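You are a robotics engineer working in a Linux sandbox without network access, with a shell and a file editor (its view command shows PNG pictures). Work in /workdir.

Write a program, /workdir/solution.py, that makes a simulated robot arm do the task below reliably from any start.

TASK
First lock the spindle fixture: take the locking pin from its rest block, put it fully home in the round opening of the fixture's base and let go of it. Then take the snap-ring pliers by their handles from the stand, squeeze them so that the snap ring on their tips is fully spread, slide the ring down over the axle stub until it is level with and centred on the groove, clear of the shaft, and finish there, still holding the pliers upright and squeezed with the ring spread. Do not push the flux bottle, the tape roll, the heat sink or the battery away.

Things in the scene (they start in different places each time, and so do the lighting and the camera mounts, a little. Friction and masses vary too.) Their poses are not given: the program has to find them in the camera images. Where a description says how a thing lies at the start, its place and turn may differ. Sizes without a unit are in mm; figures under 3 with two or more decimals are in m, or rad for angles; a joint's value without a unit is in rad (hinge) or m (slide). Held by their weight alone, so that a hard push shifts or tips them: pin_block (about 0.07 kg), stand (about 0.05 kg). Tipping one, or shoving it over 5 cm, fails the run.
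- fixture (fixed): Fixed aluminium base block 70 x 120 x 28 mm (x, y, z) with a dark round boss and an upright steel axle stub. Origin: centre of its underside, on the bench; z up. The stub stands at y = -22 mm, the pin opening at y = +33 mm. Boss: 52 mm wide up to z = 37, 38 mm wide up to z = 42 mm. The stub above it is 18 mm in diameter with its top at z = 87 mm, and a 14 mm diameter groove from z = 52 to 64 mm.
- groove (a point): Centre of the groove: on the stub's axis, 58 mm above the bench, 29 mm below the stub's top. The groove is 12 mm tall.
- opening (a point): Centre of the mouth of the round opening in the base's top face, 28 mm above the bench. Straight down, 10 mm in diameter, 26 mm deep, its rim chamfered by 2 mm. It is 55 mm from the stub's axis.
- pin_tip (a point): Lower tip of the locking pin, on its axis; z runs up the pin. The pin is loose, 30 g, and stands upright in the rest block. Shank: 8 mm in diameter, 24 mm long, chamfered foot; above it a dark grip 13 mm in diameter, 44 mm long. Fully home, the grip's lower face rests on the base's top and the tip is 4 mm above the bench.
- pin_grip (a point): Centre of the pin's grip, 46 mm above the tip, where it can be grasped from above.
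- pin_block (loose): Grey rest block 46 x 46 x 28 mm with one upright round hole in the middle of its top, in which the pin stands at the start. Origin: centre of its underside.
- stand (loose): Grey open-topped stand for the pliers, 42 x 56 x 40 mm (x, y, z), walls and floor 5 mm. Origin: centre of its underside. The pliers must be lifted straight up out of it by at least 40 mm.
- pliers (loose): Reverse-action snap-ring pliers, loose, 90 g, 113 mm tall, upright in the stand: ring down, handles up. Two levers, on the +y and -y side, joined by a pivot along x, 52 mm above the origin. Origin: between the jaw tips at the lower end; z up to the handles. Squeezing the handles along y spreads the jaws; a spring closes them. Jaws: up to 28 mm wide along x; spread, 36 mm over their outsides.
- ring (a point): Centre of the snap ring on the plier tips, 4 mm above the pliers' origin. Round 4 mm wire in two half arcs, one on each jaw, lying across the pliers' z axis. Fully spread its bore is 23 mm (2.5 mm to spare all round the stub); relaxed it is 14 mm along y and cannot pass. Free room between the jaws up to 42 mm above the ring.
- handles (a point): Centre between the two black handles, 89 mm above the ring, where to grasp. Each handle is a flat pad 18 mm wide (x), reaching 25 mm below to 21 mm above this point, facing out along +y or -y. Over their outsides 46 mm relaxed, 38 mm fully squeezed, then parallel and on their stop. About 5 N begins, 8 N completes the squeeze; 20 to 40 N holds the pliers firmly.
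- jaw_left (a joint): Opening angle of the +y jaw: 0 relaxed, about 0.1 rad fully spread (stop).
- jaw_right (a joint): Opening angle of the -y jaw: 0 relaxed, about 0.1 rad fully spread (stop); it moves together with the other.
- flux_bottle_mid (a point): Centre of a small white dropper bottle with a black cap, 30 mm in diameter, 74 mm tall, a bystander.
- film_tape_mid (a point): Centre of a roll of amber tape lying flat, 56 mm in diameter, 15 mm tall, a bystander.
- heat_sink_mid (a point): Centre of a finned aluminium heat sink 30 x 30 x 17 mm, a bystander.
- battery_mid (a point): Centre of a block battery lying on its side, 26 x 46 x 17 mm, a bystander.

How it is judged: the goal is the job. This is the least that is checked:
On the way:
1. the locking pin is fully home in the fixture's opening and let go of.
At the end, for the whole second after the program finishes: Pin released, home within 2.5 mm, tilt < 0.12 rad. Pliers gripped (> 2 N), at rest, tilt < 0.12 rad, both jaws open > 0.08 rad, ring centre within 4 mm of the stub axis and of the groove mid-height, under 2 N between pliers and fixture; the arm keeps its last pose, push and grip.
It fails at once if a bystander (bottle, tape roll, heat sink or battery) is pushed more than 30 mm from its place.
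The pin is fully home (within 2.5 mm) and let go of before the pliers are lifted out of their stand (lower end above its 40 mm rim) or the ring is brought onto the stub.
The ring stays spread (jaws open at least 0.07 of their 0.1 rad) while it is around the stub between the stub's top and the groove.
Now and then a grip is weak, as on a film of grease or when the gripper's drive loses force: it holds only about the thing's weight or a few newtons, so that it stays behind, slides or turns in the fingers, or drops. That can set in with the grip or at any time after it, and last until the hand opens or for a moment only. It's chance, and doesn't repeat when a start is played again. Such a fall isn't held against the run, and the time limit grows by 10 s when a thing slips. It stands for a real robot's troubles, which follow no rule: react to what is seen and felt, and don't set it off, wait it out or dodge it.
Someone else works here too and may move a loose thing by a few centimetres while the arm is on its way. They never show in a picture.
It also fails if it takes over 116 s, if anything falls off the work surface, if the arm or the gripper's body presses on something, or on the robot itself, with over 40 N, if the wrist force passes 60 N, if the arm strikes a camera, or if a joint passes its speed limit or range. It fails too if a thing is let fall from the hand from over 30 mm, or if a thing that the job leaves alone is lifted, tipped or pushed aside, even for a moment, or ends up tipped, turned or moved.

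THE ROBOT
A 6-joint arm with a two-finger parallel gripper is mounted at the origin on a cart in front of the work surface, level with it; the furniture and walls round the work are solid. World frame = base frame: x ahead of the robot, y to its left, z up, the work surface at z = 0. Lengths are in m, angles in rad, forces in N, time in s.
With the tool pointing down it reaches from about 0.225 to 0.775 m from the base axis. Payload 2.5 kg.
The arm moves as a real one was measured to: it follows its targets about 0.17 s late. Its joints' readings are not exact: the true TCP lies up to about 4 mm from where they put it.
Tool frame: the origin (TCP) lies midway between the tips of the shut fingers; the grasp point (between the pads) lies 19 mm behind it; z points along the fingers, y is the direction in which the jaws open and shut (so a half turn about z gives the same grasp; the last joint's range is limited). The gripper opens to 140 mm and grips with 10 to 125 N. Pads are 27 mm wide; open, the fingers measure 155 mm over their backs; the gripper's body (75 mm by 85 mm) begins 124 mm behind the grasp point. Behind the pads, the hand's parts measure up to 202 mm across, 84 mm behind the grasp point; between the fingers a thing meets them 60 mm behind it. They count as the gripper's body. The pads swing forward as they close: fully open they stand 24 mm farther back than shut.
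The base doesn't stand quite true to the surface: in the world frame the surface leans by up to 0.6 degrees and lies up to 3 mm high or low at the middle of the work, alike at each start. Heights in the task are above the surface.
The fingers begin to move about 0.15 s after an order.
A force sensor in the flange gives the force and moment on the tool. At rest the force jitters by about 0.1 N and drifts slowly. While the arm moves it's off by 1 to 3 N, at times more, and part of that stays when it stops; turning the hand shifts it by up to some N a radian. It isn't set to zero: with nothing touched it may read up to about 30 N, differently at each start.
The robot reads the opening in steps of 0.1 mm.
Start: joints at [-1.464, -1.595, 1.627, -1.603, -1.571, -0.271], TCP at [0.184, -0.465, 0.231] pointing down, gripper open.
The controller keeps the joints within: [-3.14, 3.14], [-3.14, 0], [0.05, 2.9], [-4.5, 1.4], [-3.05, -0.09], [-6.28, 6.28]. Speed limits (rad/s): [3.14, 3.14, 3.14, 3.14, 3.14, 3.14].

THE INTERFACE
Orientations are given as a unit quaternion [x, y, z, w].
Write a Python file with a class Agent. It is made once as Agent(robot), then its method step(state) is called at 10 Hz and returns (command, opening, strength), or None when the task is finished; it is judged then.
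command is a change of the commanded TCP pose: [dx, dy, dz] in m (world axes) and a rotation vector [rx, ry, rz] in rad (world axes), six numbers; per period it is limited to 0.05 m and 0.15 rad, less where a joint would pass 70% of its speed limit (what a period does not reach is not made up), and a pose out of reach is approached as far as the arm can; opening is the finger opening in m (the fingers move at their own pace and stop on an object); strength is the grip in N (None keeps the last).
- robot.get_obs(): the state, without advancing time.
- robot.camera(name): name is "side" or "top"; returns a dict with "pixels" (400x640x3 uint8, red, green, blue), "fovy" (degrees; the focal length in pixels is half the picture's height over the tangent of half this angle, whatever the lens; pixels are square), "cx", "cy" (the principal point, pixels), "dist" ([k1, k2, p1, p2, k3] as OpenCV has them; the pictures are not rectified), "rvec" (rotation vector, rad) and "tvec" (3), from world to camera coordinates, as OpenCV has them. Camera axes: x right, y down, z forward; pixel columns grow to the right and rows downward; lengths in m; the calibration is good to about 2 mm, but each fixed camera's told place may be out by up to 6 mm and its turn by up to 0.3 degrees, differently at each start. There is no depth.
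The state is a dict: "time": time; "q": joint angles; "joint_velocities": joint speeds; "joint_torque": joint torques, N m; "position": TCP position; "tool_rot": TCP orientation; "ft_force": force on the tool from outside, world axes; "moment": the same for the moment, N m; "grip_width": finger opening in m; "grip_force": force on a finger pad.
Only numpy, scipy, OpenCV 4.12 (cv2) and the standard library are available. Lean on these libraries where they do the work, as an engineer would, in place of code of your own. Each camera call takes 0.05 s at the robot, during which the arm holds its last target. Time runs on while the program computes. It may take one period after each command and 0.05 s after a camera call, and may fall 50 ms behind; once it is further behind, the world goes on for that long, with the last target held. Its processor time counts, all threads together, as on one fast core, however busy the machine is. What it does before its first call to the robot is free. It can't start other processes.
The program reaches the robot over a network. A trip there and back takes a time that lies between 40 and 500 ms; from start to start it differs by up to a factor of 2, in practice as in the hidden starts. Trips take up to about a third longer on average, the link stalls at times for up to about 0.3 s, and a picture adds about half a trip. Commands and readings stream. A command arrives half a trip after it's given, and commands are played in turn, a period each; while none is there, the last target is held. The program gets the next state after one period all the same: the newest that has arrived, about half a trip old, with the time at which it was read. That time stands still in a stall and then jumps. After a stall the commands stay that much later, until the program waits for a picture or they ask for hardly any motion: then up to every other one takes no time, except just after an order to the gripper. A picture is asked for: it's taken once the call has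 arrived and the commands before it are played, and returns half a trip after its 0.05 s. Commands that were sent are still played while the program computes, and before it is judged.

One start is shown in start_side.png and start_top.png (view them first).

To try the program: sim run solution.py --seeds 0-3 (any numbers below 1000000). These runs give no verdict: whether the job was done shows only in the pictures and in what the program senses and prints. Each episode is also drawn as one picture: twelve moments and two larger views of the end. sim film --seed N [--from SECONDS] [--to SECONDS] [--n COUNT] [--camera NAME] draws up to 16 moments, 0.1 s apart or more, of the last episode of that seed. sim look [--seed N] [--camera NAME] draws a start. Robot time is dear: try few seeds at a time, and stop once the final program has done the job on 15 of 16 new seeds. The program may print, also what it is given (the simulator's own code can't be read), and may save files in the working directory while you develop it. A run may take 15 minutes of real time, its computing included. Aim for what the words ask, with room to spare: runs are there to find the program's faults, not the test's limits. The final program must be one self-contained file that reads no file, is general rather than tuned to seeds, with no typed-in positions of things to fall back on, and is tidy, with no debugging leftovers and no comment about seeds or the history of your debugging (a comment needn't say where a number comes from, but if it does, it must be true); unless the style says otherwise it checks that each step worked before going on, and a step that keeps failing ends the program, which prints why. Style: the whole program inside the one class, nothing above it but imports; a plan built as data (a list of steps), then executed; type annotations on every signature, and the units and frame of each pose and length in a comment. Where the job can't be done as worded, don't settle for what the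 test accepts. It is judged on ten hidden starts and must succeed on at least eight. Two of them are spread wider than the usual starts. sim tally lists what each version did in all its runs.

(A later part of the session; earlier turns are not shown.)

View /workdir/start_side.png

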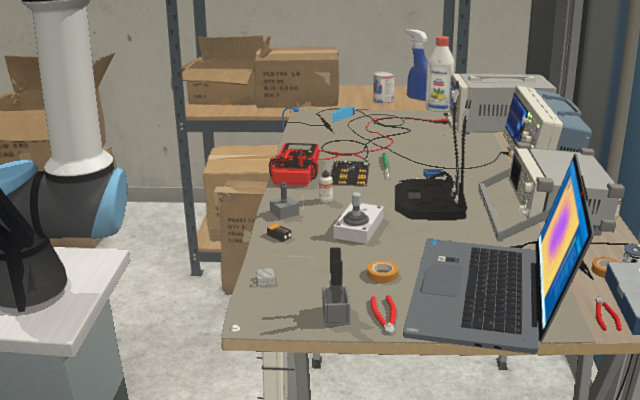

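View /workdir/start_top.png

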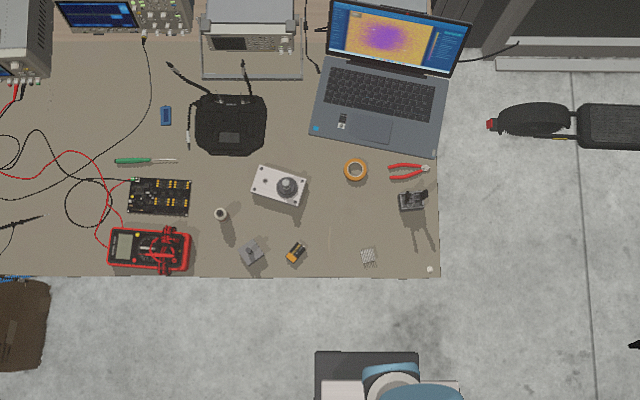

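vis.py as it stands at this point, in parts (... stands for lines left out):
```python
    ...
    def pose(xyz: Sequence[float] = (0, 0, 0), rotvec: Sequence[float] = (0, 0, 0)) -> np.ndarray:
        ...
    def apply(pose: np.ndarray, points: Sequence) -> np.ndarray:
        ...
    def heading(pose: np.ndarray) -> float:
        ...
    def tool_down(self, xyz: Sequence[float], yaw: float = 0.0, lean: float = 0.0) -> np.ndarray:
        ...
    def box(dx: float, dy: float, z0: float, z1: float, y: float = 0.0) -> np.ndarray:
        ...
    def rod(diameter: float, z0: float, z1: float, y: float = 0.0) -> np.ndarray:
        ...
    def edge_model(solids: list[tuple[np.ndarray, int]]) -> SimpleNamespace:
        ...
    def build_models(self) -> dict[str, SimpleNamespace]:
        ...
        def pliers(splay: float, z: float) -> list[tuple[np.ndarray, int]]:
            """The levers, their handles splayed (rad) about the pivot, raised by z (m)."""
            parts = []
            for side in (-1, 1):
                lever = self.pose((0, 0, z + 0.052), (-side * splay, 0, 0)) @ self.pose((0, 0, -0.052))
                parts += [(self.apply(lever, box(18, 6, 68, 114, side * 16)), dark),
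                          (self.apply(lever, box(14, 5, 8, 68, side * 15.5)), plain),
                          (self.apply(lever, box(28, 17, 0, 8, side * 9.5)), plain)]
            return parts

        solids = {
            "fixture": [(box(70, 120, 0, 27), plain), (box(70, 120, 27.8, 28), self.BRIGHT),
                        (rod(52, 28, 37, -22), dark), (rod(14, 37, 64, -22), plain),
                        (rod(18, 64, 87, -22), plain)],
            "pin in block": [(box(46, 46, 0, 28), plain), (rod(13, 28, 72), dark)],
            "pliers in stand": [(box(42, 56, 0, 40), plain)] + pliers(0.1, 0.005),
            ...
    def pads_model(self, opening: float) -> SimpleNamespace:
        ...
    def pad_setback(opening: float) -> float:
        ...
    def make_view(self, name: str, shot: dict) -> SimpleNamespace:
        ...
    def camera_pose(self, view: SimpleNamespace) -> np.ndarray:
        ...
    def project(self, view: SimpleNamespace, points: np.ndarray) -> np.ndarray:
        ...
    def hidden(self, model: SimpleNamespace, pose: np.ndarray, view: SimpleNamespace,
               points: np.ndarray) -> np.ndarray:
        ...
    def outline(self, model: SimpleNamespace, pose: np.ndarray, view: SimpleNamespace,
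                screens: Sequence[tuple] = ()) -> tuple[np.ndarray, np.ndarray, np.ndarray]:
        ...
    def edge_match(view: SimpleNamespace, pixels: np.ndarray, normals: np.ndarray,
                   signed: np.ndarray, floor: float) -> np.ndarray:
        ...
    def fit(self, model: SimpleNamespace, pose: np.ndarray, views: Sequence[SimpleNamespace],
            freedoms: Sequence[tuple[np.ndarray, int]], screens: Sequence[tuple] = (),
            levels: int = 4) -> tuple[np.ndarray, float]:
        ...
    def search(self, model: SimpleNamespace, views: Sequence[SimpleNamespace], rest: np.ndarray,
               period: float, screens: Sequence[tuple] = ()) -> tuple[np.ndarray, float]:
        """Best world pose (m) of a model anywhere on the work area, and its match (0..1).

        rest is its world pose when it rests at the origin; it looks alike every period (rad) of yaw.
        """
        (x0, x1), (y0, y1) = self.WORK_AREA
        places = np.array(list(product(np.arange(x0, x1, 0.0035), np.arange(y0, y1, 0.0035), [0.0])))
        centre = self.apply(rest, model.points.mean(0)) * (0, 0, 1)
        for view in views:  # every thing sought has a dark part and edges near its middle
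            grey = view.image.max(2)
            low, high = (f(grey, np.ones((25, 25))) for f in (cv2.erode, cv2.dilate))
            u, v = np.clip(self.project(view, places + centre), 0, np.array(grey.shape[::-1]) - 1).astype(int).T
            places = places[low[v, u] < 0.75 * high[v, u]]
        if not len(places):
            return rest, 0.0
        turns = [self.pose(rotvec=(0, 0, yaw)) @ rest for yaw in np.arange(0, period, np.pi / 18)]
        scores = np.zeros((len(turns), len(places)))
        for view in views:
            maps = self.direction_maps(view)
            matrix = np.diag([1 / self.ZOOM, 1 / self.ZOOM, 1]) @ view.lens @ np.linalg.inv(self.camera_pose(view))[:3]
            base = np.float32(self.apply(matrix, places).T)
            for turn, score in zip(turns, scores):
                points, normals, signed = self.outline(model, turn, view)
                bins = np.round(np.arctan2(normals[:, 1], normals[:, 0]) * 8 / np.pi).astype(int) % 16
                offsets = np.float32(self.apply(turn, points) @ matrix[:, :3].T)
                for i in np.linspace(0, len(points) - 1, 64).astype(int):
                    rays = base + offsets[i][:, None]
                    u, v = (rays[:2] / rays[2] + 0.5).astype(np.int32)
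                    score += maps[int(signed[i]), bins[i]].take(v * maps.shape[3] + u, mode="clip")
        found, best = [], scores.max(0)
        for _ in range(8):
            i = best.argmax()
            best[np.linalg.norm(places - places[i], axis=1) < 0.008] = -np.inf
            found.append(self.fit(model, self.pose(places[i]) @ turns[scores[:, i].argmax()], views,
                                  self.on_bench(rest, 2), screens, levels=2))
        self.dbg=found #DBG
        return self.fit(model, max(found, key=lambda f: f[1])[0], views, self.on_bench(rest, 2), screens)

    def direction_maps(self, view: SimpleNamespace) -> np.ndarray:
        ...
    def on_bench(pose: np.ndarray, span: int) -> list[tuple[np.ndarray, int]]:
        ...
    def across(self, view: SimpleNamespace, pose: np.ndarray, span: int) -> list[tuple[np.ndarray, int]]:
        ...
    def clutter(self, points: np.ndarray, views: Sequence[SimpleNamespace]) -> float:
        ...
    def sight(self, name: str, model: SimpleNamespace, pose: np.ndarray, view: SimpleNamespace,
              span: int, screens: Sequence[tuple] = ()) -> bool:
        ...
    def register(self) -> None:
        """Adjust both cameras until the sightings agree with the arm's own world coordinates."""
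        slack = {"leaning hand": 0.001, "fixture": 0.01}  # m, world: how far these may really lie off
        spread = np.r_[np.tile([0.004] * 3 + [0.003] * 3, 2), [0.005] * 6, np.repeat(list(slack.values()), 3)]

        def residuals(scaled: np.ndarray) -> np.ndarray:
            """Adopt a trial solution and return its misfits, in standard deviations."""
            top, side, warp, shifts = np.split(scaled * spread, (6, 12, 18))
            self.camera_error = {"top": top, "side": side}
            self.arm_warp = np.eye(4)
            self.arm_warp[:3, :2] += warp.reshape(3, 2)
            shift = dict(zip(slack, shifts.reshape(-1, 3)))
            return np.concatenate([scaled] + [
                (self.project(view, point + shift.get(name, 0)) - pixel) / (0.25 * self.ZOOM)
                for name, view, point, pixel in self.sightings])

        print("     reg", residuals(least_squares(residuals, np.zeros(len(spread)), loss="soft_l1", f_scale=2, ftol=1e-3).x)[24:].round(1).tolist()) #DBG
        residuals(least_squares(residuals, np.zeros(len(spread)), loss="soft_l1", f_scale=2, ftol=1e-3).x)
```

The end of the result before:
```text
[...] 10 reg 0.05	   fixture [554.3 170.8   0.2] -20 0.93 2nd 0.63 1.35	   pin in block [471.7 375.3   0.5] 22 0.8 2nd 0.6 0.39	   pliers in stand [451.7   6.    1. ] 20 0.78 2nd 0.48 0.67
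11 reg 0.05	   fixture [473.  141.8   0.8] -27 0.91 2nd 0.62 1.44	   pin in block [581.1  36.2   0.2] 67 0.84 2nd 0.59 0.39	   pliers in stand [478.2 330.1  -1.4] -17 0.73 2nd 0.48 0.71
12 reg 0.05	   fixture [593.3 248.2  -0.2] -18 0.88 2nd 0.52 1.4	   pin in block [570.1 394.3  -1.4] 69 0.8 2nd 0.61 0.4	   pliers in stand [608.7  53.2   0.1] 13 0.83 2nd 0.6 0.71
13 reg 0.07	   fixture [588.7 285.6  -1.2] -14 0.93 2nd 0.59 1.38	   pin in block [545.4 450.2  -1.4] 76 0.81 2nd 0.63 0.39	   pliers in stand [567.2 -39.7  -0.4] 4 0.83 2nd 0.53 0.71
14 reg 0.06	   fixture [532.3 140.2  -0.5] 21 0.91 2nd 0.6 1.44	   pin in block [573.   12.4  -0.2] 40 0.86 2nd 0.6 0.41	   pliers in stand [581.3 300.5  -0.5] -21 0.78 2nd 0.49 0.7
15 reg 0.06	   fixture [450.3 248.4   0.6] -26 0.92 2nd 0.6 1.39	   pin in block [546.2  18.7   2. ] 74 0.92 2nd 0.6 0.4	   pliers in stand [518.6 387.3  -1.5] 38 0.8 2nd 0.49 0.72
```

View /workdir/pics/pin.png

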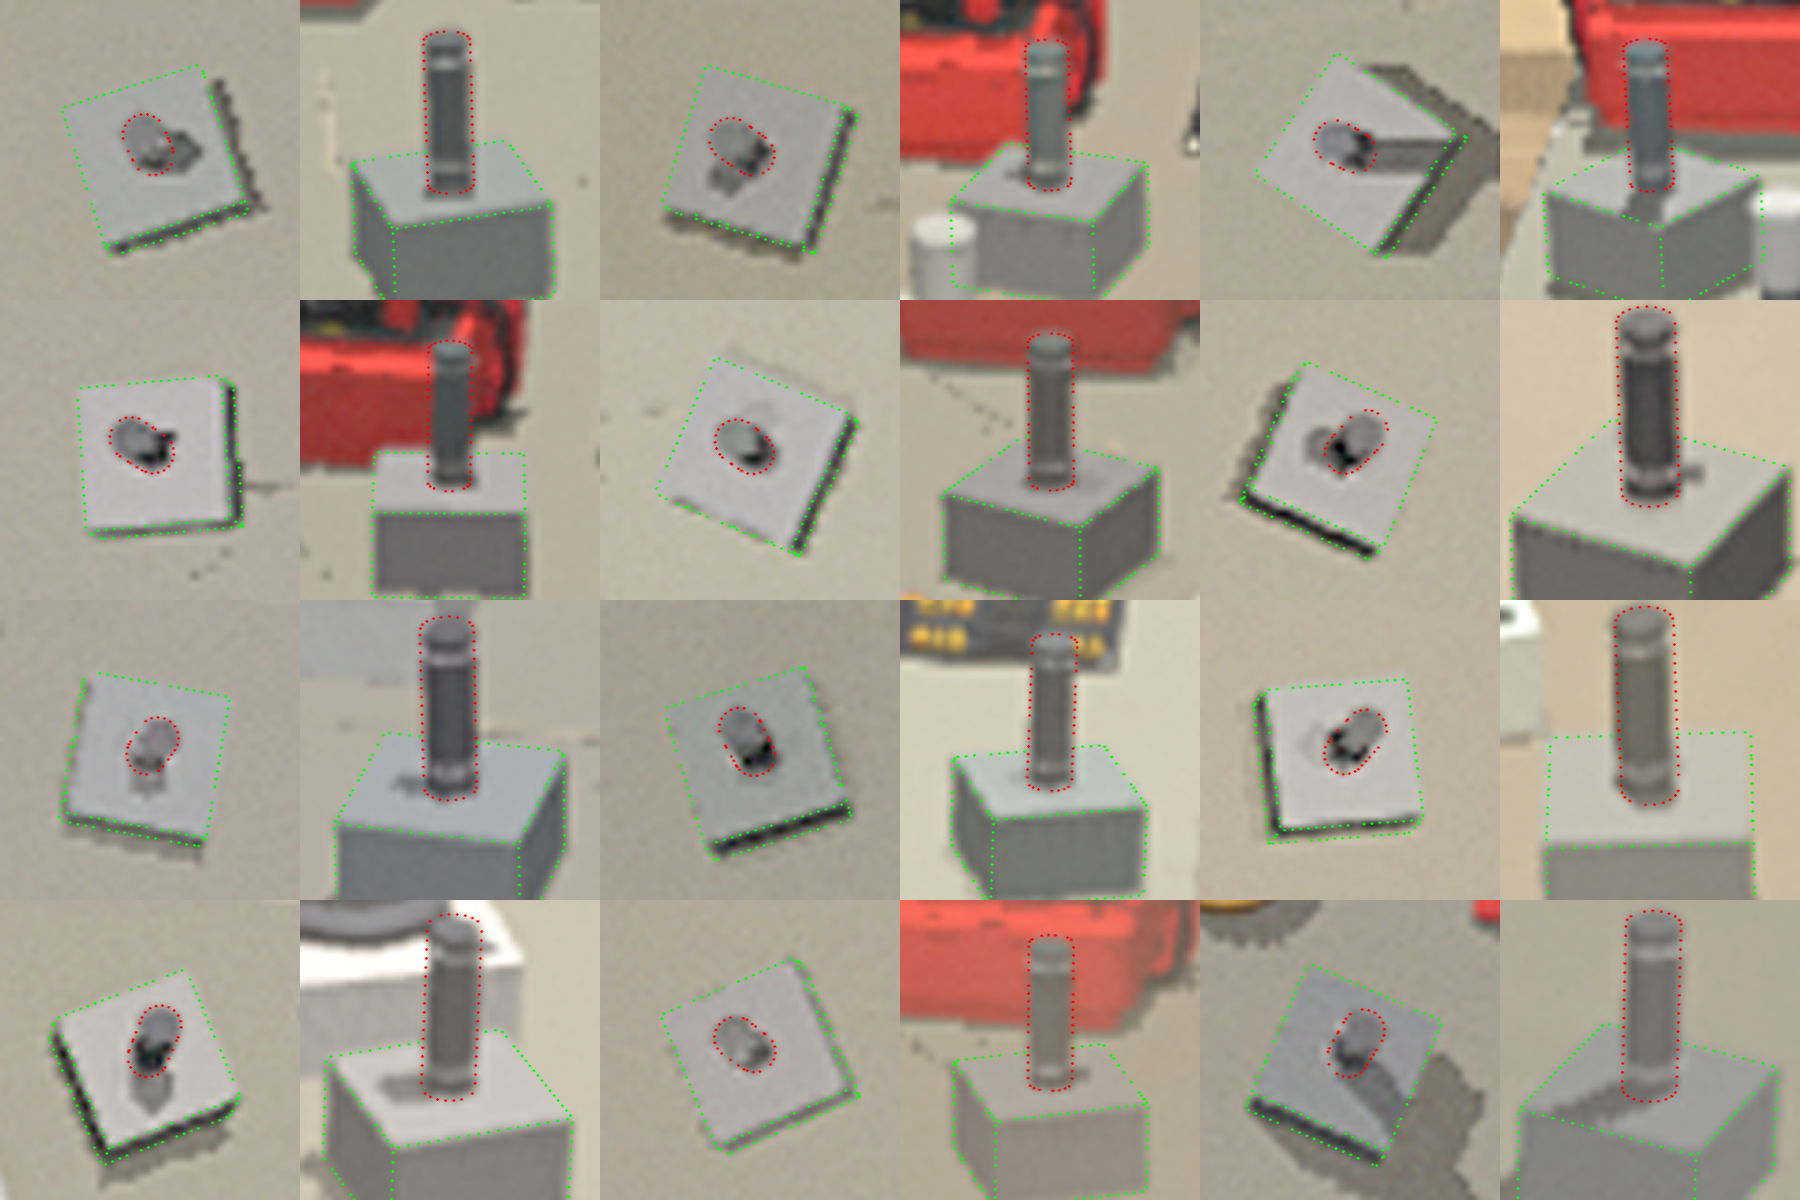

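```bash
cd /workdir; sed -i 's/low\[v, u\] < 0.75 \* high/low[v, u] < 0.82 * high/' vis.py
cat > top.py <<'E'
    """Locks the spindle fixture with its pin, then holds the spread snap ring at the stub's groove.

    Lengths are in m, angles in rad, forces in N and times in s unless a comment says otherwise.
    A pose is a 4x4 matrix. "World" is the base frame as the arm's own readings give it: both
    cameras are registered to it on the finger pads. Things are found by fitting edge models.
    """

    # A motion yields one robot command a period and returns None, or the reason why it failed.
    Motion = Generator[tuple, None, Optional[str]]

    # The plan: (method, its arguments, index of the step to go back to when it fails).
    PLAN = [
        ("register_cameras", (), 0),
        ("find_things", (), 1),
        ("take", ("pin",), 2),
        ("measure_grasp", ("pin",), 2),
        ("seat_pin", (), 3),
        ("release_pin", (), 2),
        ("take", ("pliers",), 6),
        ("measure_grasp", ("pliers",), 6),
        ("lower_ring", (), 7),
    ]
    TRIES = 4  # failures of one step that end the program

    ZOOM = 2  # enlargement of the pictures
    DARK, PLAIN, BRIGHT = -1, 0, 1  # tone of a solid against whatever lies behind it
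    WORK_AREA = ((0.35, 0.76), (-0.17, 0.55))  # m, world x and y: the free part of the bench
    CLEAR_OF_VIEW = (0.33, -0.27, 0.22)  # m, world: TCP place from which the arm hides nothing
    TRAVEL_Z = 0.18  # m, world: TCP height at which hand and load pass over everything

    PIN_HOME = (0.0, 0.033, 0.004)  # m, fixture frame: the pin's tip when fully home
    STUB = (0.0, -0.022, 0.087)  # m, fixture frame: centre of the stub's top
    GROOVE = (0.0, -0.022, 0.058)  # m, fixture frame: centre of the groove
    RING_Z = 0.004  # m, pliers frame: height of the ring's centre

    # Per thing: its model at rest and its origin's height there (m, holder frame); the TCP's
    # height on it and its top (m, own frame); finger opening before and on it (m); grip (N).
    GRASPS = {
        "pin": SimpleNamespace(holder="pin in block", seat=0.004, tcp=0.034, top=0.068,
                               open=0.045, width=0.013, grip=20.0),
        "pliers": SimpleNamespace(holder="pliers in stand", seat=0.005, tcp=0.073, top=0.114,
                                  open=0.075, width=0.038, grip=35.0),
    }

    def __init__(self, robot: Any) -> None:
        cv2.setNumThreads(1)
        self.robot = robot
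        self.models = self.build_models()
        self.camera_error = {"top": np.zeros(6), "side": np.zeros(6)}  # m and rad, camera frame
        self.arm_warp = np.eye(4)  # affine map (m) from true to arm-reported world coordinates
        self.sightings: list[tuple] = []  # (what, view, world point in m, pixel)
        self.scene: list[SimpleNamespace] = []  # latest top and side views without the arm
        self.things: dict[str, np.ndarray] = {}  # world poses (m) by model name
        self.in_hand = np.eye(4)  # pose (m) of the held thing in the tool frame
        self.target = np.eye(4)  # commanded world TCP pose (m)
        self.opening, self.strength = 0.05, 20.0  # commanded opening (m) and grip (N)
        self.state: dict = {}
        self.runner = self.execute()

    def step(self, state: dict) -> Optional[tuple]:
        """The next (TCP change in m and rad along world axes, opening, grip), or None at the end."""
        self.state = state
        return next(self.runner, None)

    def execute(self) -> Motion:
        """Run the plan, going back as it says after a failure."""
        self.target = self.tool()
        failures = [0] * len(self.PLAN)
        index = 0
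        while index < len(self.PLAN):
            method, arguments, go_back = self.PLAN[index]
            problem = yield from getattr(self, method)(*arguments)
            print(f"{self.state['time']:5.1f} s", method, *arguments, "-", problem or "done")
            if problem:
                failures[index] += 1
                if failures[index] == self.TRIES:
                    print(f"Giving up: {method} failed {self.TRIES} times; last time {problem}.")
                    return problem
            index = go_back if problem else index + 1

    # ------------------------------------------------------------------ steps

    def register_cameras(self) -> Motion:
        """Show the finger pads to both cameras, against plain bench, at each end of the work area."""
        if not self.scene:
            self.scene = [self.look("top"), self.look("side")]
        pads = self.pads_model(self.opening)
        twist = self.pose(rotvec=(0, 0, 0.5))  # tool frame: shows each camera two faces of a pad
        for ys in ((-0.08, -0.04, 0.0, 0.04), (0.28, 0.32, 0.36, 0.4)):  # m, world
            spots = [self.tool_down((x, y, 0.17), lean=0.65) @ twist for x in np.arange(0.47, 0.64, 0.03) for y in ys]
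            spots.sort(key=lambda spot: self.clutter(self.apply(spot, pads.points), self.scene))
            for spot in spots[:3]:
                yield from self.move(spot)
                yield from self.hold(4)
                views = [self.look("top"), self.look("side")]
                if all(self.sight("leaning hand", pads, self.tool(), view, 14) for view in views):
                    break
            else:
                return "the cameras do not show the finger pads"
        self.register()

    def find_things(self) -> Motion:
        """Find the fixture, the pliers and the pin in the views without the arm."""
        for name, period in (("pliers in stand", np.pi), ("fixture", 2 * np.pi), ("pin in block", np.pi / 2)):
            pose, match = self.search(self.models[name], self.scene, np.eye(4), period, self.screens(name))
            print("     found", name, (pose[:3, 3] * 1e3).round(1), round(self.heading(pose), 2), round(match, 2)) #DBG
            if match < 0.64:
                yield from self.survey()
                return f"the {name} was not found"
            self.things[name] = pose

    def take(self, name: str) -> Motion:
        grasp = self.GRASPS[name]
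        self.opening, self.strength = grasp.open, grasp.grip
        thing = self.things[grasp.holder] @ self.pose((0, 0, grasp.seat))
        yaw = self.heading(thing) if name == "pliers" else self.clear_yaw(thing[:3, 3])
        yield from self.travel(self.tool_down(self.apply(thing, (0, 0, grasp.top + 0.025)), yaw))
        yield from self.hold(4)
        view = self.look("side")
        pads = self.pads_model(self.opening)
        if self.sight("hand", pads, self.tool(), view, 2, self.screens()):
            self.register()
        model, screens = self.models[grasp.holder], self.screens(grasp.holder)
        old = self.things[grasp.holder]
        slide = self.on_bench(old, 25)[:2]
        (then, m0), (now, m1) = (self.fit(model, old, [v], slide, screens + [self.hand()]) for v in (self.scene[1], view))
        print("     still", ((now - then)[:3, 3] * 1e3).round(1), round(m0, 2), round(m1, 2)) #DBG
        if np.linalg.norm((now - then)[:3, 3]) > 0.004 or m1 < 0.75 * m0:
            yield from self.survey()
            self.things[grasp.holder], m = self.search(model, self.scene, np.eye(4), np.pi, screens)
            print("     moved", ((self.things[grasp.holder] - old)[:3, 3] * 1e3).round(1), m) #DBG
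            return "moved"
        self.refit(grasp.holder)
        thing = self.things[grasp.holder] @ self.pose((0, 0, grasp.seat))
        yield from self.move(self.tool_down(self.apply(thing, (0, 0, grasp.tcp)), yaw), 0.08)
        yield from self.hold(3)
        yield from self.close(grasp)
        self.in_hand = np.linalg.inv(self.target) @ self.pose(thing[:3, 3], (0, 0, yaw))
        yield from self.move(self.pose((0, 0, 0.05)) @ self.target, 0.06)

    def measure_grasp(self, name: str) -> Motion:
        model = self.models[name]
        goal = self.apply(self.things["fixture"], self.PIN_HOME if name == "pin" else self.STUB)
        spots = [self.tool_down((goal[0] + dx, goal[1] + dy, self.TRAVEL_Z))
                 for dx in np.arange(-0.12, 0.13, 0.02) for dy in np.arange(-0.3, 0.16, 0.05) if 0.42 < goal[0] + dx < 0.66 and goal[1] + dy > -0.2]
        spot = min(spots, key=lambda s: self.clutter(self.apply(s @ self.in_hand, model.points), self.scene[1:]) + 0.4 * np.linalg.norm(s[:2, 3] - goal[:2]))
        yield from self.travel(spot)
        yield from self.hold(4)
        view = self.look("side")
        if self.sight("hand", self.pads_model(self.state["grip_width"]), self.tool(), view, 2):
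            self.register()
        self.in_hand, match = self.see_in_hand(name, view)
        self.refit("fixture")

    def see_in_hand(self, name, view):
        tool, centre = self.tool(), self.pose((0, 0, 0.025))
        free = [(np.array([0.0015, 0, 0, 0, 0, 0]), 8), (np.array([0, 0, 0.0015, 0, 0, 0]), 10), (np.array([-0.001, 0, 0, 0, 0.04, 0]), 4)]
        seen, match = self.fit(self.models[name], tool @ self.in_hand, [view], free, self.screens("pliers in stand") + [self.hand()])
        h = np.linalg.inv(tool) @ seen
        print("     in hand", (h[:3, 3] * 1e3).round(1), round(h[0, 2], 3), round(match, 2)) #DBG
        return h, match

    def seat_pin(self) -> Motion:
        home = self.apply(self.things["fixture"], self.PIN_HOME)
        goal = self.tool_down((0, 0, 0), self.clear_yaw(home))
        goal[:3, 3] = home - (goal @ self.in_hand)[:3, 3]
        yield from self.travel(self.pose((0, 0, 0.03)) @ goal)
        yield from self.settle()
        yield from self.feel(self.pose((0, 0, 0.003)) @ goal, 0.01, 6)
        yield from self.feel(self.pose((0, 0, -0.003)) @ goal, 0.004, 4)

    def release_pin(self) -> Motion:
        self.opening = 0.035
        yield from self.hold(6)
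        yield from self.move(self.pose((0, 0, 0.08)) @ self.target, 0.1)
        self.look("side")

    def lower_ring(self) -> Motion:
        groove = self.apply(self.things["fixture"], self.GROOVE)
        goal = self.tool_down((0, 0, 0))
        goal[:3, 3] = groove - self.apply(goal @ self.in_hand, (0, 0, self.RING_Z))
        for yaw in (0.8, 1.55):
            yield from self.move(self.tool_down(self.target[:3, 3], yaw)); yield from self.hold(4); self.see_in_hand("pliers", self.look("side"))
        yield from self.travel(self.pose((0, 0, 0.04)) @ goal)
        yield from self.settle()
        yield from self.feel(goal, 0.012, 4)
        self.see_in_hand("pliers", self.look("side"))

    def feel(self, goal, speed, limit):
        zero = self.state["ft_force"]
        start = self.target
        n = int(np.linalg.norm((goal - start)[:3, 3]) / speed * 10) + 1
        hit = False
        for k in range(n + 8):
            f = self.state["ft_force"] - zero
            print("      F", round(self.state["time"], 2), ((self.state["position"] - goal[:3, 3]) * 1e3).round(2), round((self.target - goal)[2, 3] * 1e3, 1), f.round(1), round(self.state["grip_width"], 4), round(self.state["grip_force"], 1))
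            hit |= np.linalg.norm(f) > limit
            yield from self.send(self.target if hit or k >= n else start + (goal - start) * (k + 1) / n)

    def close(self, grasp):
        while self.opening > grasp.width - 0.01:
            self.opening = max(self.opening - 0.006, 0)
            yield from self.hold(1)
        self.opening = 0.0
        yield from self.hold(9)

    def refit(self, name):
        old = self.things[name]
        self.things[name], _ = self.fit(self.models[name], old, self.scene, self.on_bench(old, 1), self.screens(name))
        print("     refit", name, ((self.things[name] - old)[:3, 3] * 1e3).round(1)) #DBG

    def screens(self, *but: str) -> list[tuple]:
        """(model, world pose) of the known things, but for those named."""
        return [(self.models[name], pose) for name, pose in self.things.items() if name not in but]

    def hand(self) -> tuple:
        """(model, world pose) of the finger pads as they are now."""
        return self.pads_model(self.state["grip_width"]), self.tool()

    def clear_yaw(self, place: np.ndarray) -> float:
        """Hand yaw (rad) over a world place (m) that keeps the fingers off the stub and the pliers."""
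        stub = self.apply(self.things["fixture"], self.STUB)
        tall = ((stub[:2], 0.009), (self.things["pliers in stand"][:2, 3], 0.04))  # world xy and radius, m

        def merit(yaw: float) -> float:
            span = place[:2] + np.outer(np.linspace(-0.05, 0.05, 11), (-np.sin(yaw), np.cos(yaw)))
            gaps = [np.linalg.norm(span - xy, axis=1).min() - radius for xy, radius in tall]
            return min(*gaps, 0.035) - 0.001 * abs(yaw)

        return max(np.linspace(-np.pi / 2, np.pi / 2, 19), key=merit)

    def survey(self) -> Motion:
        """Take the arm out of the way and renew the views of the bench."""
        yield from self.travel(self.tool_down(self.CLEAR_OF_VIEW))
        self.scene = [self.look("top"), self.look("side")]

    # ------------------------------------------------------------------ motion

    def tool(self) -> np.ndarray:
        """Measured world TCP pose (m)."""
        return self.pose(self.state["position"], Rotation.from_quat(self.state["tool_rot"]).as_rotvec())

    def send(self, goal: np.ndarray) -> Motion:
        """Command a nearby world TCP pose (m) for one period."""
        turn = Rotation.from_matrix(goal[:3, :3] @ self.target[:3, :3].T).as_rotvec()
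        command = np.r_[goal[:3, 3] - self.target[:3, 3], turn]
        self.target = goal
        yield command, self.opening, self.strength

    def hold(self, periods: int) -> Motion:
        """Keep the commanded pose."""
        for _ in range(periods):
            yield from self.send(self.target)

    def move(self, goal: np.ndarray, speed: float = 0.28) -> Motion:
        """Go straight to a world TCP pose (m) at a mean speed (m/s), starting and stopping gently."""
        start = self.target
        shift = goal[:3, 3] - start[:3, 3]
        turn = Rotation.from_matrix(start[:3, :3].T @ goal[:3, :3]).as_rotvec()
        count = 3 + int(10 * max(np.linalg.norm(shift) / speed, np.linalg.norm(turn) / 0.85))
        for share in (1 - np.cos(np.linspace(0, np.pi, count + 1)[1:])) / 2:
            yield from self.send(self.pose(share * shift) @ start @ self.pose(rotvec=share * turn))

    def travel(self, goal: np.ndarray) -> Motion:
        """Go up, across at travelling height and down to a world TCP pose (m)."""
        up, over = self.target.copy(), goal.copy()
        for via in (up, over):
            via[2, 3] = max(via[2, 3], self.TRAVEL_Z)
        for via in (up, over, goal):
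            if not np.allclose(via, self.target):
                yield from self.move(via, 0.22)

    def settle(self) -> Motion:
        """Wait until the readings show the commanded pose, or have had time to."""
        deadline = self.state["time"] + 1.3
        while self.state["time"] < deadline and np.abs(self.tool() - self.target).max() > 2e-4:
            yield from self.hold(1)

    def look(self, name: str) -> SimpleNamespace:
        """Take a view with the named camera and bring the state up to date."""
        shot = self.robot.camera(name)
        self.state = self.robot.get_obs()
        return self.make_view(name, shot)

E
cat head.py top.py vis.py wrap.py > dev.py; sim run dev.py --seeds 0-2 > o.txt; cat o.txt | awk '!/ F /||NR%2'
```

```text
seed 0: ran (63.45 s, 3.95 s of it while the program computed)
  peaks (forces smoothed over 0.04 s; joint_speed as a share of its limit): {'wrist_N': 31.32, 'joint_speed': 0.38}
  printed:
         sight leaning hand top [ 3.  -4.1  0.6] 0.89
         sight leaning hand side [-1.1 -1.  -2. ] 0.97
         sight leaning hand top [ 6.3 -2.4  1.1] 0.74
         sight leaning hand side [ 1.5 -0.1 -0.4] 0.94
         reg [-0.1, -0.1, 0.1, -0.1, 0.1, 0.2, -0.1, 0.1]
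     10.3 s register_cameras - done
         found pliers in stand [437.1 -51.    0.7] -0.89 0.81
         found fixture [625.2  79.8   1.5] -0.48 0.93
         found pin in block [521.1 289.5  -0.9] 0.32 0.86
     10.3 s find_things - done
         sight hand side [0.6 0.3 0.7] 0.89
         reg [-0.1, -0.1, 0.1, -0.1, 0.1, 0.2, 0.1, -0.1, -0.2, 0.2]
         still [-0.2  1.5  0. ] 0.9 0.79
         refit pin in block [-0.5 -0.2 -0.6]
     20.7 s take pin - done
         sight hand side [ 0.4 -0.4 -0.9] 0.97
         reg [-0.1, -0.1, 0.3, 0.3, 0.1, 0.2, -0.1, -0.4, 0.1, 0.8, -0.3, -0.6]
         in hand [ 0.3  0.  31. ] 0.01 0.94
         refit fixture [-0.8  0.  -0.2]
     24.5 s measure_grasp pin - done
          F 27.67 [-0.03 -0.   26.98] 26.0 [-0.4  0.2 -0.3] 0.0118 21.0
          F 27.81 [-0.03 -0.   26.96] 24.1 [ 0.2  0.4 -0.2] 0.0118 21.0
          F 28.08 [-0.03 -0.   26.96] 22.2 [ 0.3  0.2 -0.5] 0.0118 21.0
          F 28.28 [-1.000e-02 -0.000e+00  2.689e+01] 20.3 [-0.6  0.4  0. ] 0.0118 21.0
          F 28.42 [-1.00e-02 -0.00e+00  2.61e+01] 18.3 [-0.5  0.5  0.3] 0.0118 21.0
          F 28.6 [-2.000e-02 -0.000e+00  2.445e+01] 16.4 [ 0.5  0.3 -0.7] 0.0118 21.0
          F 28.88 [-0.04 -0.   21.86] 14.5 [-0.5  0.5 -0.7] 0.0118 21.0
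          F 29.06 [-2.000e-02 -0.000e+00  2.109e+01] 12.5 [-0.4  0.7  0. ] 0.0118 21.0
          F 29.27 [-0.02 -0.   19.37] 10.6 [-0.1 -0.1 -0.5] 0.0118 21.0
          F 29.43 [-0.03 -0.   17.87] 8.7 [-0.3 -0.1 -0.3] 0.0118 21.0
          F 29.68 [-0.02 -0.   15.46] 6.7 [-0.2  0.3 -1.2] 0.0118 21.0
          F 29.86 [-0.03 -0.   13.77] 4.8 [ 0.1  0.8 -0.4] 0.0118 21.0
          F 30.09 [-0.03 -0.   11.52] 2.9 [-0.1 -0.1 -0.4] 0.0118 21.0
          F 30.15 [-0.03 -0.   10.95] 1.0 [-0.4  0.   0.1] 0.0118 21.0
          F 30.44 [-0.03 -0.    8.15] 0.0 [ 0.4 -0.  -0.1] 0.0118 21.0
          F 30.6 [-0.03 -0.    6.61] 0.0 [ 0.4 -0.2  0.1] 0.0118 21.0
          F 30.87 [-0.03 -0.    4.05] 0.0 [-0.2  0.1  0.6] 0.0118 21.0
          F 31.09 [-0.03 -0.    1.88] 0.0 [-0.2 -0.2 -0.5] 0.0118 21.0
          F 31.23 [-0.04 -0.    6.57] 5.6 [ 0.6  0.5 -0.4] 0.0118 21.0
          F 31.49 [-0.03 -0.    5.98] 4.9 [ 0.2 -0.  -0.1] 0.0118 21.0
          F 31.69 [-0.03 -0.    5.97] 4.1 [ 0.3  0.2 -0.5] 0.0118 21.0
          F 31.79 [-0.03 -0.    5.96] 3.4 [ 0.  -0.  -0.4] 0.0118 21.0
          F 31.94 [-0.03  0.01  5.72] 2.6 [ 0.4  0.2 -0.5] 0.0118 21.0
          F 32.24 [-0.04 -0.    4.7 ] 1.9 [ 0.1  0.1 -0.5] 0.0118 21.0
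          F 32.46 [0.07 0.   4.39] 1.1 [-0.6  0.3  2.9] 0.0118 21.3
          F 32.68 [ 0.41 -0.    4.21] 0.8 [-2.  -0.4  9.9] 0.0119 21.9
          F 32.88 [0.75 0.   4.05] 0.8 [-3.2 -0.1 16.2] 0.0119 22.4
          F 33.06 [ 1.03 -0.    3.92] 0.8 [-5.2  0.  21.7] 0.0119 22.9
          F 33.21 [ 1.29 -0.01  3.8 ] 0.8 [-5.5  0.5 26.5] 0.0119 23.3
          F 33.4 [ 1.58 -0.01  3.7 ] 0.8 [-5.5  0.5 30. ] 0.0119 23.7
     33.5 s seat_pin - done
     36.2 s release_pin - done
         sight hand side [-0.6  1.1  2.4] 0.91
         reg [-0.2, -0.2, 0.0, -0.0, 0.2, 0.3, 0.3, 0.1, -0.3, -0.1, -0.3, -1.5, 0.2, 1.7]
         still [-0.  0.  0.] 0.75 0.73
         refit pliers in stand [-0.3 -0.5 -1.2]
     44.7 s take pliers - done
         sight hand side [-0.4 -0.6 -1.4] 0.94
         reg [-0.3, -0.2, -0.1, 0.1, 0.3, 0.3, 0.4, 0.1, -0.5, 0.3, -0.6, -0.2, 0.4, 1.1, 0.4, -1.7]
         in hand [-0.4  0.  79.2] -0.03 0.68
         refit fixture [0.5 0.5 0.6]
     47.8 s measure_grasp pliers - done
         in hand [-1.8  0.  71.3] 0.01 0.72
         in hand [ 6.7  0.  81.1] 0.159 0.8
          F 56.81 [-0.06  0.   39.89] 38.8 [ 0.1  0.1 -0.1] 0.036 34.3
          F 57.0 [-0.06  0.   39.89] 36.5 [0.1 0.  0. ] 0.036 34.3
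          F 57.21 [-6.000e-02  1.000e-02  3.989e+01] 34.1 [ 0.1 -0.   0.1] 0.036 34.3
          F 57.4 [-4.000e-02  1.000e-02  3.978e+01] 31.8 [ 0.3 -0.1 -0.6] 0.036 34.3
          F 57.59 [-0.05  0.   38.14] 29.4 [ 0.1 -0.  -0.2] 0.036 34.3
          F 57.73 [-5.000e-02  1.000e-02  3.653e+01] 27.1 [0.2 0.2 0.8] 0.036 34.3
          F 58.0 [-0.06  0.   33.41] 24.7 [1.  1.1 0.3] 0.036 34.3
          F 58.12 [-0.06  0.   32.03] 22.4 [0.  0.9 0.5] 0.036 34.3
          F 58.29 [-0.06  0.   29.98] 20.0 [-0.9  0.3  1. ] 0.036 34.3
          F 58.61 [-6.000e-02  1.000e-02  2.626e+01] 17.6 [0.1 0.8 0.7] 0.036 34.3
          F 58.73 [-0.06  0.   24.78] 15.3 [0.2 1.  0.4] 0.036 34.3
          F 59.01 [-6.000e-02  1.000e-02  2.155e+01] 12.9 [0.1 1.  0.4] 0.036 34.3
          F 59.18 [-0.06  0.   19.49] 10.6 [0.  0.7 0.2] 0.036 34.3
          F 59.37 [-0.06  0.   17.33] 8.2 [0.3 1.3 0.2] 0.036 34.3
          F 59.61 [-0.06  0.   14.49] 5.9 [0.3 0.4 0.6] 0.036 34.3
          F 59.73 [-6.000e-02  1.000e-02  1.302e+01] 3.5 [ 0.6  0.6 -0.1] 0.036 34.3
          F 59.92 [-0.06  0.   10.86] 1.2 [0.6 0.4 0.4] 0.036 34.3
          F 60.12 [-0.06  0.    8.41] 0.0 [0.6 0.5 0.1] 0.036 34.3
          F 60.39 [-0.06  0.    5.27] 0.0 [ 0.3  0.9 -0.1] 0.036 34.3
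          F 60.61 [-0.06  0.    2.73] 0.0 [ 0.5 -0.   0.1] 0.036 34.3
          F 60.77 [-0.07  0.    0.89] 0.0 [-0.1  0.   0.8] 0.036 34.3
         in hand [-0.1  0.  83.7] -0.005 0.77
     61.7 s lower_ring - done
    LOG d/r_1799217161322812501.pkl t 60.8667
seed 1: ran (60.09 s, 4.1 s of it while the program computed)
  peaks (forces smoothed over 0.04 s; joint_speed as a share of its limit): {'wrist_N': 37.58, 'joint_speed': 0.49}
  printed:
         sight leaning hand top [-4.6  4.2 -0.7] 0.96
         sight leaning hand side [ 2.5 -1.3 -2.9] 0.97
         sight leaning hand top [-2.9  3.8 -0.5] 0.76
         sight leaning hand side [ 6.4 -1.5 -3.8] 0.93
         reg [0.1, 0.1, 0.3, -0.0, 0.0, -0.1, -0.4, -0.0]
      8.9 s register_cameras - done
         found pliers in stand [574.8   2.4  -0.8] 0.38 0.84
         found fixture [470.4 262.3  -1.1] 0.45 0.93
         found pin in block [494.9 405.2  -1.2] 1.27 0.78
      8.9 s find_things - done
         sight hand side [ 0.8 -0.1 -0.3] 0.62
         reg [0.1, 0.1, 0.3, -0.0, -0.0, -0.2, -0.2, 0.1, -0.2, -0.1]
         still [ 0.  -1.5  0. ] 0.7 0.64
         refit pin in block [-0.5  0.   0.4]
     19.1 s take pin - done
         sight hand side [ 0.4 -0.1 -0.2] 0.75
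         reg [0.1, 0.1, 0.5, 0.0, -0.0, -0.1, -0.3, 0.1, 0.0, -0.0, -0.3, -0.1]
         in hand [-0.8 -0.  33.3] 0.01 0.86
         refit fixture [-0.8  0.   0.5]
     22.6 s measure_grasp pin - done
          F 25.76 [-3.000e-02 -1.000e-02  2.699e+01] 26.0 [ 0.2 -0.1  0.2] 0.0118 21.1
          F 25.95 [-2.000e-02 -1.000e-02  2.697e+01] 24.0 [0.4 0.4 0.4] 0.0118 21.1
          F 26.11 [-2.000e-02 -1.000e-02  2.697e+01] 22.0 [0.2 0.1 0.1] 0.0118 21.1
          F 26.33 [-1.000e-02 -0.000e+00  2.615e+01] 20.0 [1.  0.2 0.2] 0.0118 21.1
          F 26.53 [-2.000e-02 -1.000e-02  2.427e+01] 18.0 [-0.1 -0.7 -0.4] 0.0118 21.1
          F 26.68 [-2.000e-02 -1.000e-02  2.287e+01] 16.0 [ 0.2 -0.4  0.4] 0.0118 21.1
          F 26.96 [-2.000e-02 -1.000e-02  2.005e+01] 14.0 [-0.  -0.1 -0. ] 0.0118 21.1
          F 27.14 [-2.000e-02 -1.000e-02  1.821e+01] 12.0 [ 0.2 -0.4 -0.2] 0.0118 21.1
          F 27.32 [-2.000e-02 -1.000e-02  1.677e+01] 10.0 [ 0.3 -0.3 -0.1] 0.0118 21.1
          F 27.55 [-1.000e-02 -1.000e-02  1.492e+01] 8.0 [ 0.  -0.3 -0.1] 0.0118 21.1
          F 27.71 [-2.000e-02 -1.000e-02  1.337e+01] 6.0 [0.4 0.1 0.3] 0.0118 21.1
          F 27.95 [-2.000e-02 -1.000e-02  1.096e+01] 4.0 [-0.1  0.4 -0.3] 0.0118 21.1
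          F 28.1 [-0.02 -0.    9.46] 2.0 [0.8 0.3 0.5] 0.0118 21.1
          F 28.33 [-0.02 -0.01  7.13] 0.0 [ 1.1 -0.5 -0.3] 0.0118 21.1
          F 28.57 [-0.02 -0.01  4.79] 0.0 [ 0.2 -0.7 -0.2] 0.0118 21.1
          F 28.74 [-0.02 -0.01  3.04] 0.0 [ 0.1  0.3 -0.1] 0.0118 21.1
          F 28.97 [-0.03 -0.01  0.81] 0.0 [ 0.5  0.  -0.5] 0.0118 21.1
          F 29.13 [-0.03 -0.02  6.09] 6.0 [0. 0. 0.] 0.0118 21.1
          F 29.24 [-0.02 -0.01  6.  ] 5.3 [ 0.2  0.5 -0.3] 0.0118 21.1
          F 29.53 [-0.02 -0.01  5.97] 4.5 [ 0.5  0.1 -0.1] 0.0118 21.1
          F 29.77 [-0.02 -0.01  5.84] 3.8 [-0.3  0.1 -0.3] 0.0118 21.1
          F 29.91 [-0.02 -0.01  5.48] 3.0 [ 0.1 -0.2 -0.1] 0.0118 21.1
          F 30.14 [-0.02 -0.01  4.65] 2.3 [-0.8 -0.3  0. ] 0.0118 21.1
          F 30.31 [-0.02 -0.01  4.03] 1.5 [-0.9 -0.1  0.1] 0.0118 21.1
          F 30.55 [0.28 0.1  3.57] 0.8 [-1.4  0.1  7.5] 0.0118 21.6
          F 30.73 [0.58 0.2  3.44] 0.8 [-2.3 -0.5 13.4] 0.0118 22.1
          F 30.95 [0.9  0.3  3.23] 0.8 [-5.4 -1.9 23.7] 0.0118 23.1
          F 31.17 [1.14 0.35 3.04] 0.8 [-9.2 -3.6 34.3] 0.0118 24.0
          F 31.37 [1.18 0.36 3.01] 0.8 [-10.1  -3.7  36.2] 0.0118 24.2
     31.6 s seat_pin - done
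     33.9 s release_pin - done
         sight hand side [0.7 0.3 0.5] 0.88
         reg [0.1, 0.1, 0.6, 0.0, -0.0, -0.2, -0.4, -0.0, 0.0, 0.1, -0.1, -0.4, -0.3, 0.2]
         still [0.  0.5 0. ] 0.83 0.77
         refit pliers in stand [-1.2  0.  -0.1]
     42.1 s take pliers - done
         sight hand side [ 0.4 -0.4 -0.8] 0.84
         reg [0.1, 0.1, 0.8, 0.3, -0.1, -0.2, -0.6, -0.3, 0.1, 0.2, 0.3, 0.3, -0.2, 0.6, -0.5, -1.5]
         in hand [-2.2 -0.  80. ] 0.035 0.65
         refit fixture [-0.2  0.2 -0.1]
     44.6 s measure_grasp pliers - done
         in hand [-3.1  0.  72.3] 0.055 0.66
         in hand [-0.4  0.  74.8] 0.03 0.73
          F 53.48 [-5.000e-02 -2.000e-02  3.992e+01] 40.0 [0. 0. 0.] 0.036 34.3
          F 53.68 [-6.000e-02 -1.000e-02  3.992e+01] 37.6 [ 0.  -0.2  0.1] 0.036 34.3
          F 53.89 [-5.000e-02 -2.000e-02  3.992e+01] 35.3 [-0.   0.   0.5] 0.036 34.3
          F 54.02 [-5.000e-02 -2.000e-02  3.992e+01] 32.9 [ 0.  -0.2  0.2] 0.036 34.3
          F 54.27 [-4.000e-02 -1.000e-02  3.841e+01] 30.6 [ 0.2  0.4 -0.3] 0.036 34.3
          F 54.44 [-5.000e-02 -1.000e-02  3.646e+01] 28.2 [ 0.  -0.3  0.1] 0.036 34.3
          F 54.67 [-5.000e-02 -1.000e-02  3.372e+01] 25.9 [ 1.2 -0.2 -0.6] 0.036 34.3
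          F 54.89 [-5.000e-02 -2.000e-02  3.118e+01] 23.5 [ 0.7 -0.1 -0.3] 0.036 34.3
          F 55.03 [-5.000e-02 -2.000e-02  2.951e+01] 21.2 [ 1.   0.2 -0.3] 0.036 34.3
          F 55.28 [-5.000e-02 -2.000e-02  2.657e+01] 18.8 [0.6 0.3 0. ] 0.036 34.3
          F 55.48 [-6.000e-02 -1.000e-02  2.432e+01] 16.5 [ 0.5  0.4 -0.2] 0.036 34.3
          F 55.68 [-5.000e-02 -2.000e-02  2.187e+01] 14.1 [ 0.5  0.5 -0.3] 0.036 34.3
          F 55.86 [-0.05 -0.02 19.81] 11.8 [ 0.2  0.3 -0.1] 0.036 34.3
          F 56.08 [-6.000e-02 -1.000e-02  1.716e+01] 9.4 [0.4 0.5 0.3] 0.036 34.3
          F 56.27 [-0.05 -0.02 14.9 ] 7.1 [ 0.7  0.1 -0.3] 0.036 34.3
          F 56.42 [-0.06 -0.02 13.23] 4.7 [ 0.7 -0.3  0.1] 0.036 34.3
          F 56.67 [-6.000e-02 -1.000e-02  1.019e+01] 2.4 [ 1.  -0.2 -0.4] 0.036 34.3
          F 56.85 [-0.05 -0.02  8.3 ] 0.0 [-0.2  0.1 -0.1] 0.036 34.3
          F 57.06 [-0.06 -0.02  5.97] 0.0 [0.5 0.1 0.5] 0.036 34.3
          F 57.27 [-0.05 -0.02  3.43] 0.0 [ 0.4  0.6 -0.9] 0.036 34.3
          F 57.46 [-0.06 -0.01  1.28] 0.0 [0.2 0.6 0.2] 0.036 34.3
         in hand [-0.4  0.  93.4] 0.015 0.7
     58.5 s lower_ring - done
    LOG d/r_1799217155888319544.pkl t 57.6667
seed 2: ran (65.82 s, 4.91 s of it while the program computed)
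  peaks (forces smoothed over 0.04 s; joint_speed as a share of its limit): {'wrist_N': 31.47, 'joint_speed': 0.49}
  printed:
         sight leaning hand top [ 4.5 -3.1  0.8] 0.92
         sight leaning hand side [1.1 0.6 1.2] 0.97
         sight leaning hand top [ 7.4 -0.6  1.3] 0.79
         sight leaning hand side [2.  1.5 3. ] 0.95
         reg [-0.2, -0.3, -0.1, -0.0, 0.2, 0.4, 0.2, 0.1]
      8.6 s register_cameras - done
         found pliers in stand [ 5.141e+02  7.270e+01 -1.000e-01] 0.08 0.8
         found fixture [495.7 257.2   0.5] -0.41 0.91
         found pin in block [432.5 380.4  -2.1] 0.97 0.79
      8.6 s find_things - done
         sight hand side [ 1.7 -0.  -0.2] 0.59
         still [-0.3  0.5  0. ] 0.67 0.68
         refit pin in block [0. 0. 0.]
     18.4 s take pin - done
         sight hand side [ 1.9  0.1 -0. ] 0.81
         reg [-0.2, -0.3, 0.0, -0.1, 0.1, 0.4, 0.5, 0.1, -0.5, 0.0]
         in hand [-3.5  0.  31.6] 0.055 0.89
         refit fixture [-1.3  0.  -0.2]
     21.6 s measure_grasp pin - done
          F 24.42 [-4.000e-02 -1.000e-02  2.706e+01] 26.0 [-0.3 -0.2  0.2] 0.0118 21.1
          F 24.64 [-2.000e-02 -1.000e-02  2.698e+01] 24.0 [-0.2 -0.1  0.4] 0.0118 21.1
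          F 24.85 [-1.000e-02 -1.000e-02  2.694e+01] 22.0 [-0.3 -0.2  0.2] 0.0118 21.1
          F 25.02 [-1.000e-02 -1.000e-02  2.593e+01] 20.0 [-0.1  0.2  0.1] 0.0118 21.1
          F 25.26 [-2.000e-02 -1.000e-02  2.362e+01] 18.0 [ 0.1  0.3 -0.6] 0.0118 21.1
          F 25.46 [-2.000e-02 -1.000e-02  2.162e+01] 16.0 [-0.8  0.2 -0.3] 0.0118 21.1
          F 25.66 [-0.23 -0.03 19.62] 14.0 [-2.7 -0.6  1.1] 0.0118 21.1
          F 25.85 [-0.43 -0.08 17.52] 12.0 [-3.3 -0.6  0.8] 0.0118 21.1
          F 26.03 [-0.47 -0.08 15.67] 10.0 [-2.9 -0.4  0.9] 0.0118 21.1
          F 26.26 [-0.49 -0.08 13.41] 8.0 [-3.6 -1.1  0.5] 0.0118 21.1
          F 26.37 [-0.5  -0.08 12.33] 6.0 [-4.2 -1.  -0.1] 0.0118 21.1
          F 26.66 [-0.52 -0.08  9.4 ] 4.0 [-4.4 -1.5  0.5] 0.0118 21.1
          F 26.84 [-0.53 -0.09  7.81] 2.0 [-4.4 -1.9  1. ] 0.0118 21.1
          F 27.04 [-0.55 -0.1   5.95] 0.0 [-4.5 -1.3  0.7] 0.0118 21.1
          F 27.22 [-0.56 -0.11  4.21] 0.0 [-4.2 -0.8  0.2] 0.0118 21.1
          F 27.45 [-0.58 -0.12  1.87] 0.0 [-4.8 -1.3  0.8] 0.0118 21.1
          F 27.63 [-0.6  -0.13  0.2 ] 0.0 [-4.6 -1.6  0.5] 0.0118 21.1
          F 27.76 [-0.59 -0.13  5.82] 6.0 [0. 0. 0.] 0.0118 21.1
          F 27.98 [-0.59 -0.13  5.72] 5.3 [ 0.1 -0.2  0.2] 0.0118 21.1
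          F 28.24 [-0.59 -0.13  5.71] 4.5 [-0.4 -0.1  0.1] 0.0118 21.1
          F 28.46 [-0.59 -0.13  5.42] 3.8 [ 0.3 -0.3 -0.1] 0.0118 21.1
          F 28.63 [-0.6  -0.13  4.81] 3.0 [ 0.6 -0.2 -0.2] 0.0118 21.1
          F 28.78 [-0.61 -0.14  4.33] 2.3 [ 0.6 -0.5  0.2] 0.0118 21.1
          F 29.03 [-0.56 -0.12  3.62] 1.5 [-1.5 -0.9  3.9] 0.0119 21.5
          F 29.25 [-0.41 -0.07  3.42] 1.5 [-5.5 -2.5 14.2] 0.0119 22.3
          F 29.45 [-0.24  0.03  3.23] 1.5 [-8.1 -2.9 21.5] 0.0119 23.0
          F 29.59 [-0.01  0.13  3.05] 1.5 [-8.7 -3.1 26.4] 0.0119 23.4
          F 29.76 [0.02 0.14 3.02] 1.5 [-9.7 -3.3 27.3] 0.0119 23.5
          F 30.0 [0.03 0.14 3.02] 1.5 [-10.   -3.2  27.8] 0.0119 23.5
     30.3 s seat_pin - done
     32.5 s release_pin - done
         sight hand side [-0.   0.5  1. ] 0.82
         reg [-0.2, -0.3, 0.0, -0.4, 0.1, 0.4, 0.4, 0.1, -0.4, -0.8, -0.0, 1.2]
         still [-1.  18.3  0. ] 0.69 0.8
         moved [-1.4 -0.3 -1.7] 0.8008356094360352
     39.5 s take pliers - moved
         sight hand side [ 0.4 -0.1 -0.2] 0.8
         reg [-0.2, -0.3, 0.1, -0.3, 0.1, 0.4, 0.4, 0.1, -0.2, -0.7, 0.3, 1.4, -0.6, -0.2]
         still [0.5 0.5 0. ] 0.79 0.8
         refit pliers in stand [-0.2 -0.   0.6]
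     48.5 s take pliers - done
         sight hand side [-0.2 -0.7 -1.5] 0.92
         reg [-0.2, -0.3, -0.0, 0.3, 0.1, 0.4, 0.5, -0.3, -0.1, -0.9, 0.2, 2.3, -0.7, 0.7, 0.2, -1.6]
         in hand [-1.8  0.  72.4] 0.04 0.61
         refit fixture [ 0.   0.  -0.8]
     51.0 s measure_grasp pliers - done
         in hand [-3.7  0.  72.7] 0.04 0.69
         in hand [-0.1  0.  77. ] 0.06 0.72
          F 59.52 [-6.000e-02 -1.000e-02  3.991e+01] 38.8 [-0.3 -0.   0.4] 0.036 34.3
          F 59.77 [-6.000e-02 -1.000e-02  3.991e+01] 36.5 [ 0.1  0.4 -0.1] 0.036 34.3
          F 59.95 [-5.00e-02 -1.00e-02  3.99e+01] 34.1 [ 0.2  0.1 -0.1] 0.036 34.3
          F 60.15 [-5.00e-02 -1.00e-02  3.86e+01] 31.8 [-0.8 -0.2  0.2] 0.036 34.3
          F 60.35 [-6.000e-02 -1.000e-02  3.635e+01] 29.4 [-0.4 -0.5  0.6] 0.036 34.3
          F 60.53 [-6.000e-02 -1.000e-02  3.421e+01] 27.1 [-0.2 -0.1  0.4] 0.036 34.3
          F 60.67 [-6.000e-02 -1.000e-02  3.254e+01] 24.7 [ 0.5 -0.   0.1] 0.036 34.3
          F 60.95 [-6.000e-02 -1.000e-02  2.931e+01] 22.4 [ 0.4 -0.   0.6] 0.036 34.3
          F 61.16 [-6.000e-02 -1.000e-02  2.686e+01] 20.0 [ 0.2 -0.7  0.1] 0.036 34.3
          F 61.36 [-6.00e-02 -1.00e-02  2.45e+01] 17.6 [ 0.3 -0.2  0.2] 0.036 34.3
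          F 61.57 [-6.000e-02 -1.000e-02  2.205e+01] 15.3 [ 0.5 -0.6  0.3] 0.036 34.3
          F 61.76 [-6.00e-02 -1.00e-02  1.98e+01] 12.9 [-0.3 -0.   0. ] 0.036 34.3
          F 61.97 [-6.000e-02 -1.000e-02  1.735e+01] 10.6 [ 0.1 -0.   0.2] 0.036 34.3
          F 62.1 [-6.000e-02 -1.000e-02  1.578e+01] 8.2 [0.4 0.4 0.5] 0.036 34.3
          F 62.37 [-6.000e-02 -1.000e-02  1.265e+01] 5.9 [0.7 0.3 0.4] 0.036 34.3
          F 62.56 [-6.000e-02 -1.000e-02  1.039e+01] 3.5 [-0.   0.3  0.4] 0.036 34.3
          F 62.77 [-0.06 -0.01  8.  ] 1.2 [ 0.4 -0.6  0.5] 0.036 34.3
          F 62.96 [-0.06 -0.01  5.78] 0.0 [0.5 0.3 0.4] 0.036 34.3
          F 63.15 [-0.06 -0.01  3.52] 0.0 [0.7 0.  1. ] 0.036 34.3
          F 63.36 [-0.07 -0.01  1.08] 0.0 [ 1.1 -0.1 -0.3] 0.036 34.3
          F 63.5 [-0.09 -0.01  0.14] 0.0 [ 0.7 -0.9  0.7] 0.036 34.3
         in hand [-1.5  0.  81. ] 0.02 0.72
     64.2 s lower_ring - done
    LOG d/r_1799217164416035704.pkl t 63.6
seed 0 drawn, picture: /workdir/pics/film_43_0.png
seed 1 drawn, picture: /workdir/pics/film_43_1.png
seed 2 drawn, picture: /workdir/pics/film_43_2.png
3 run
```

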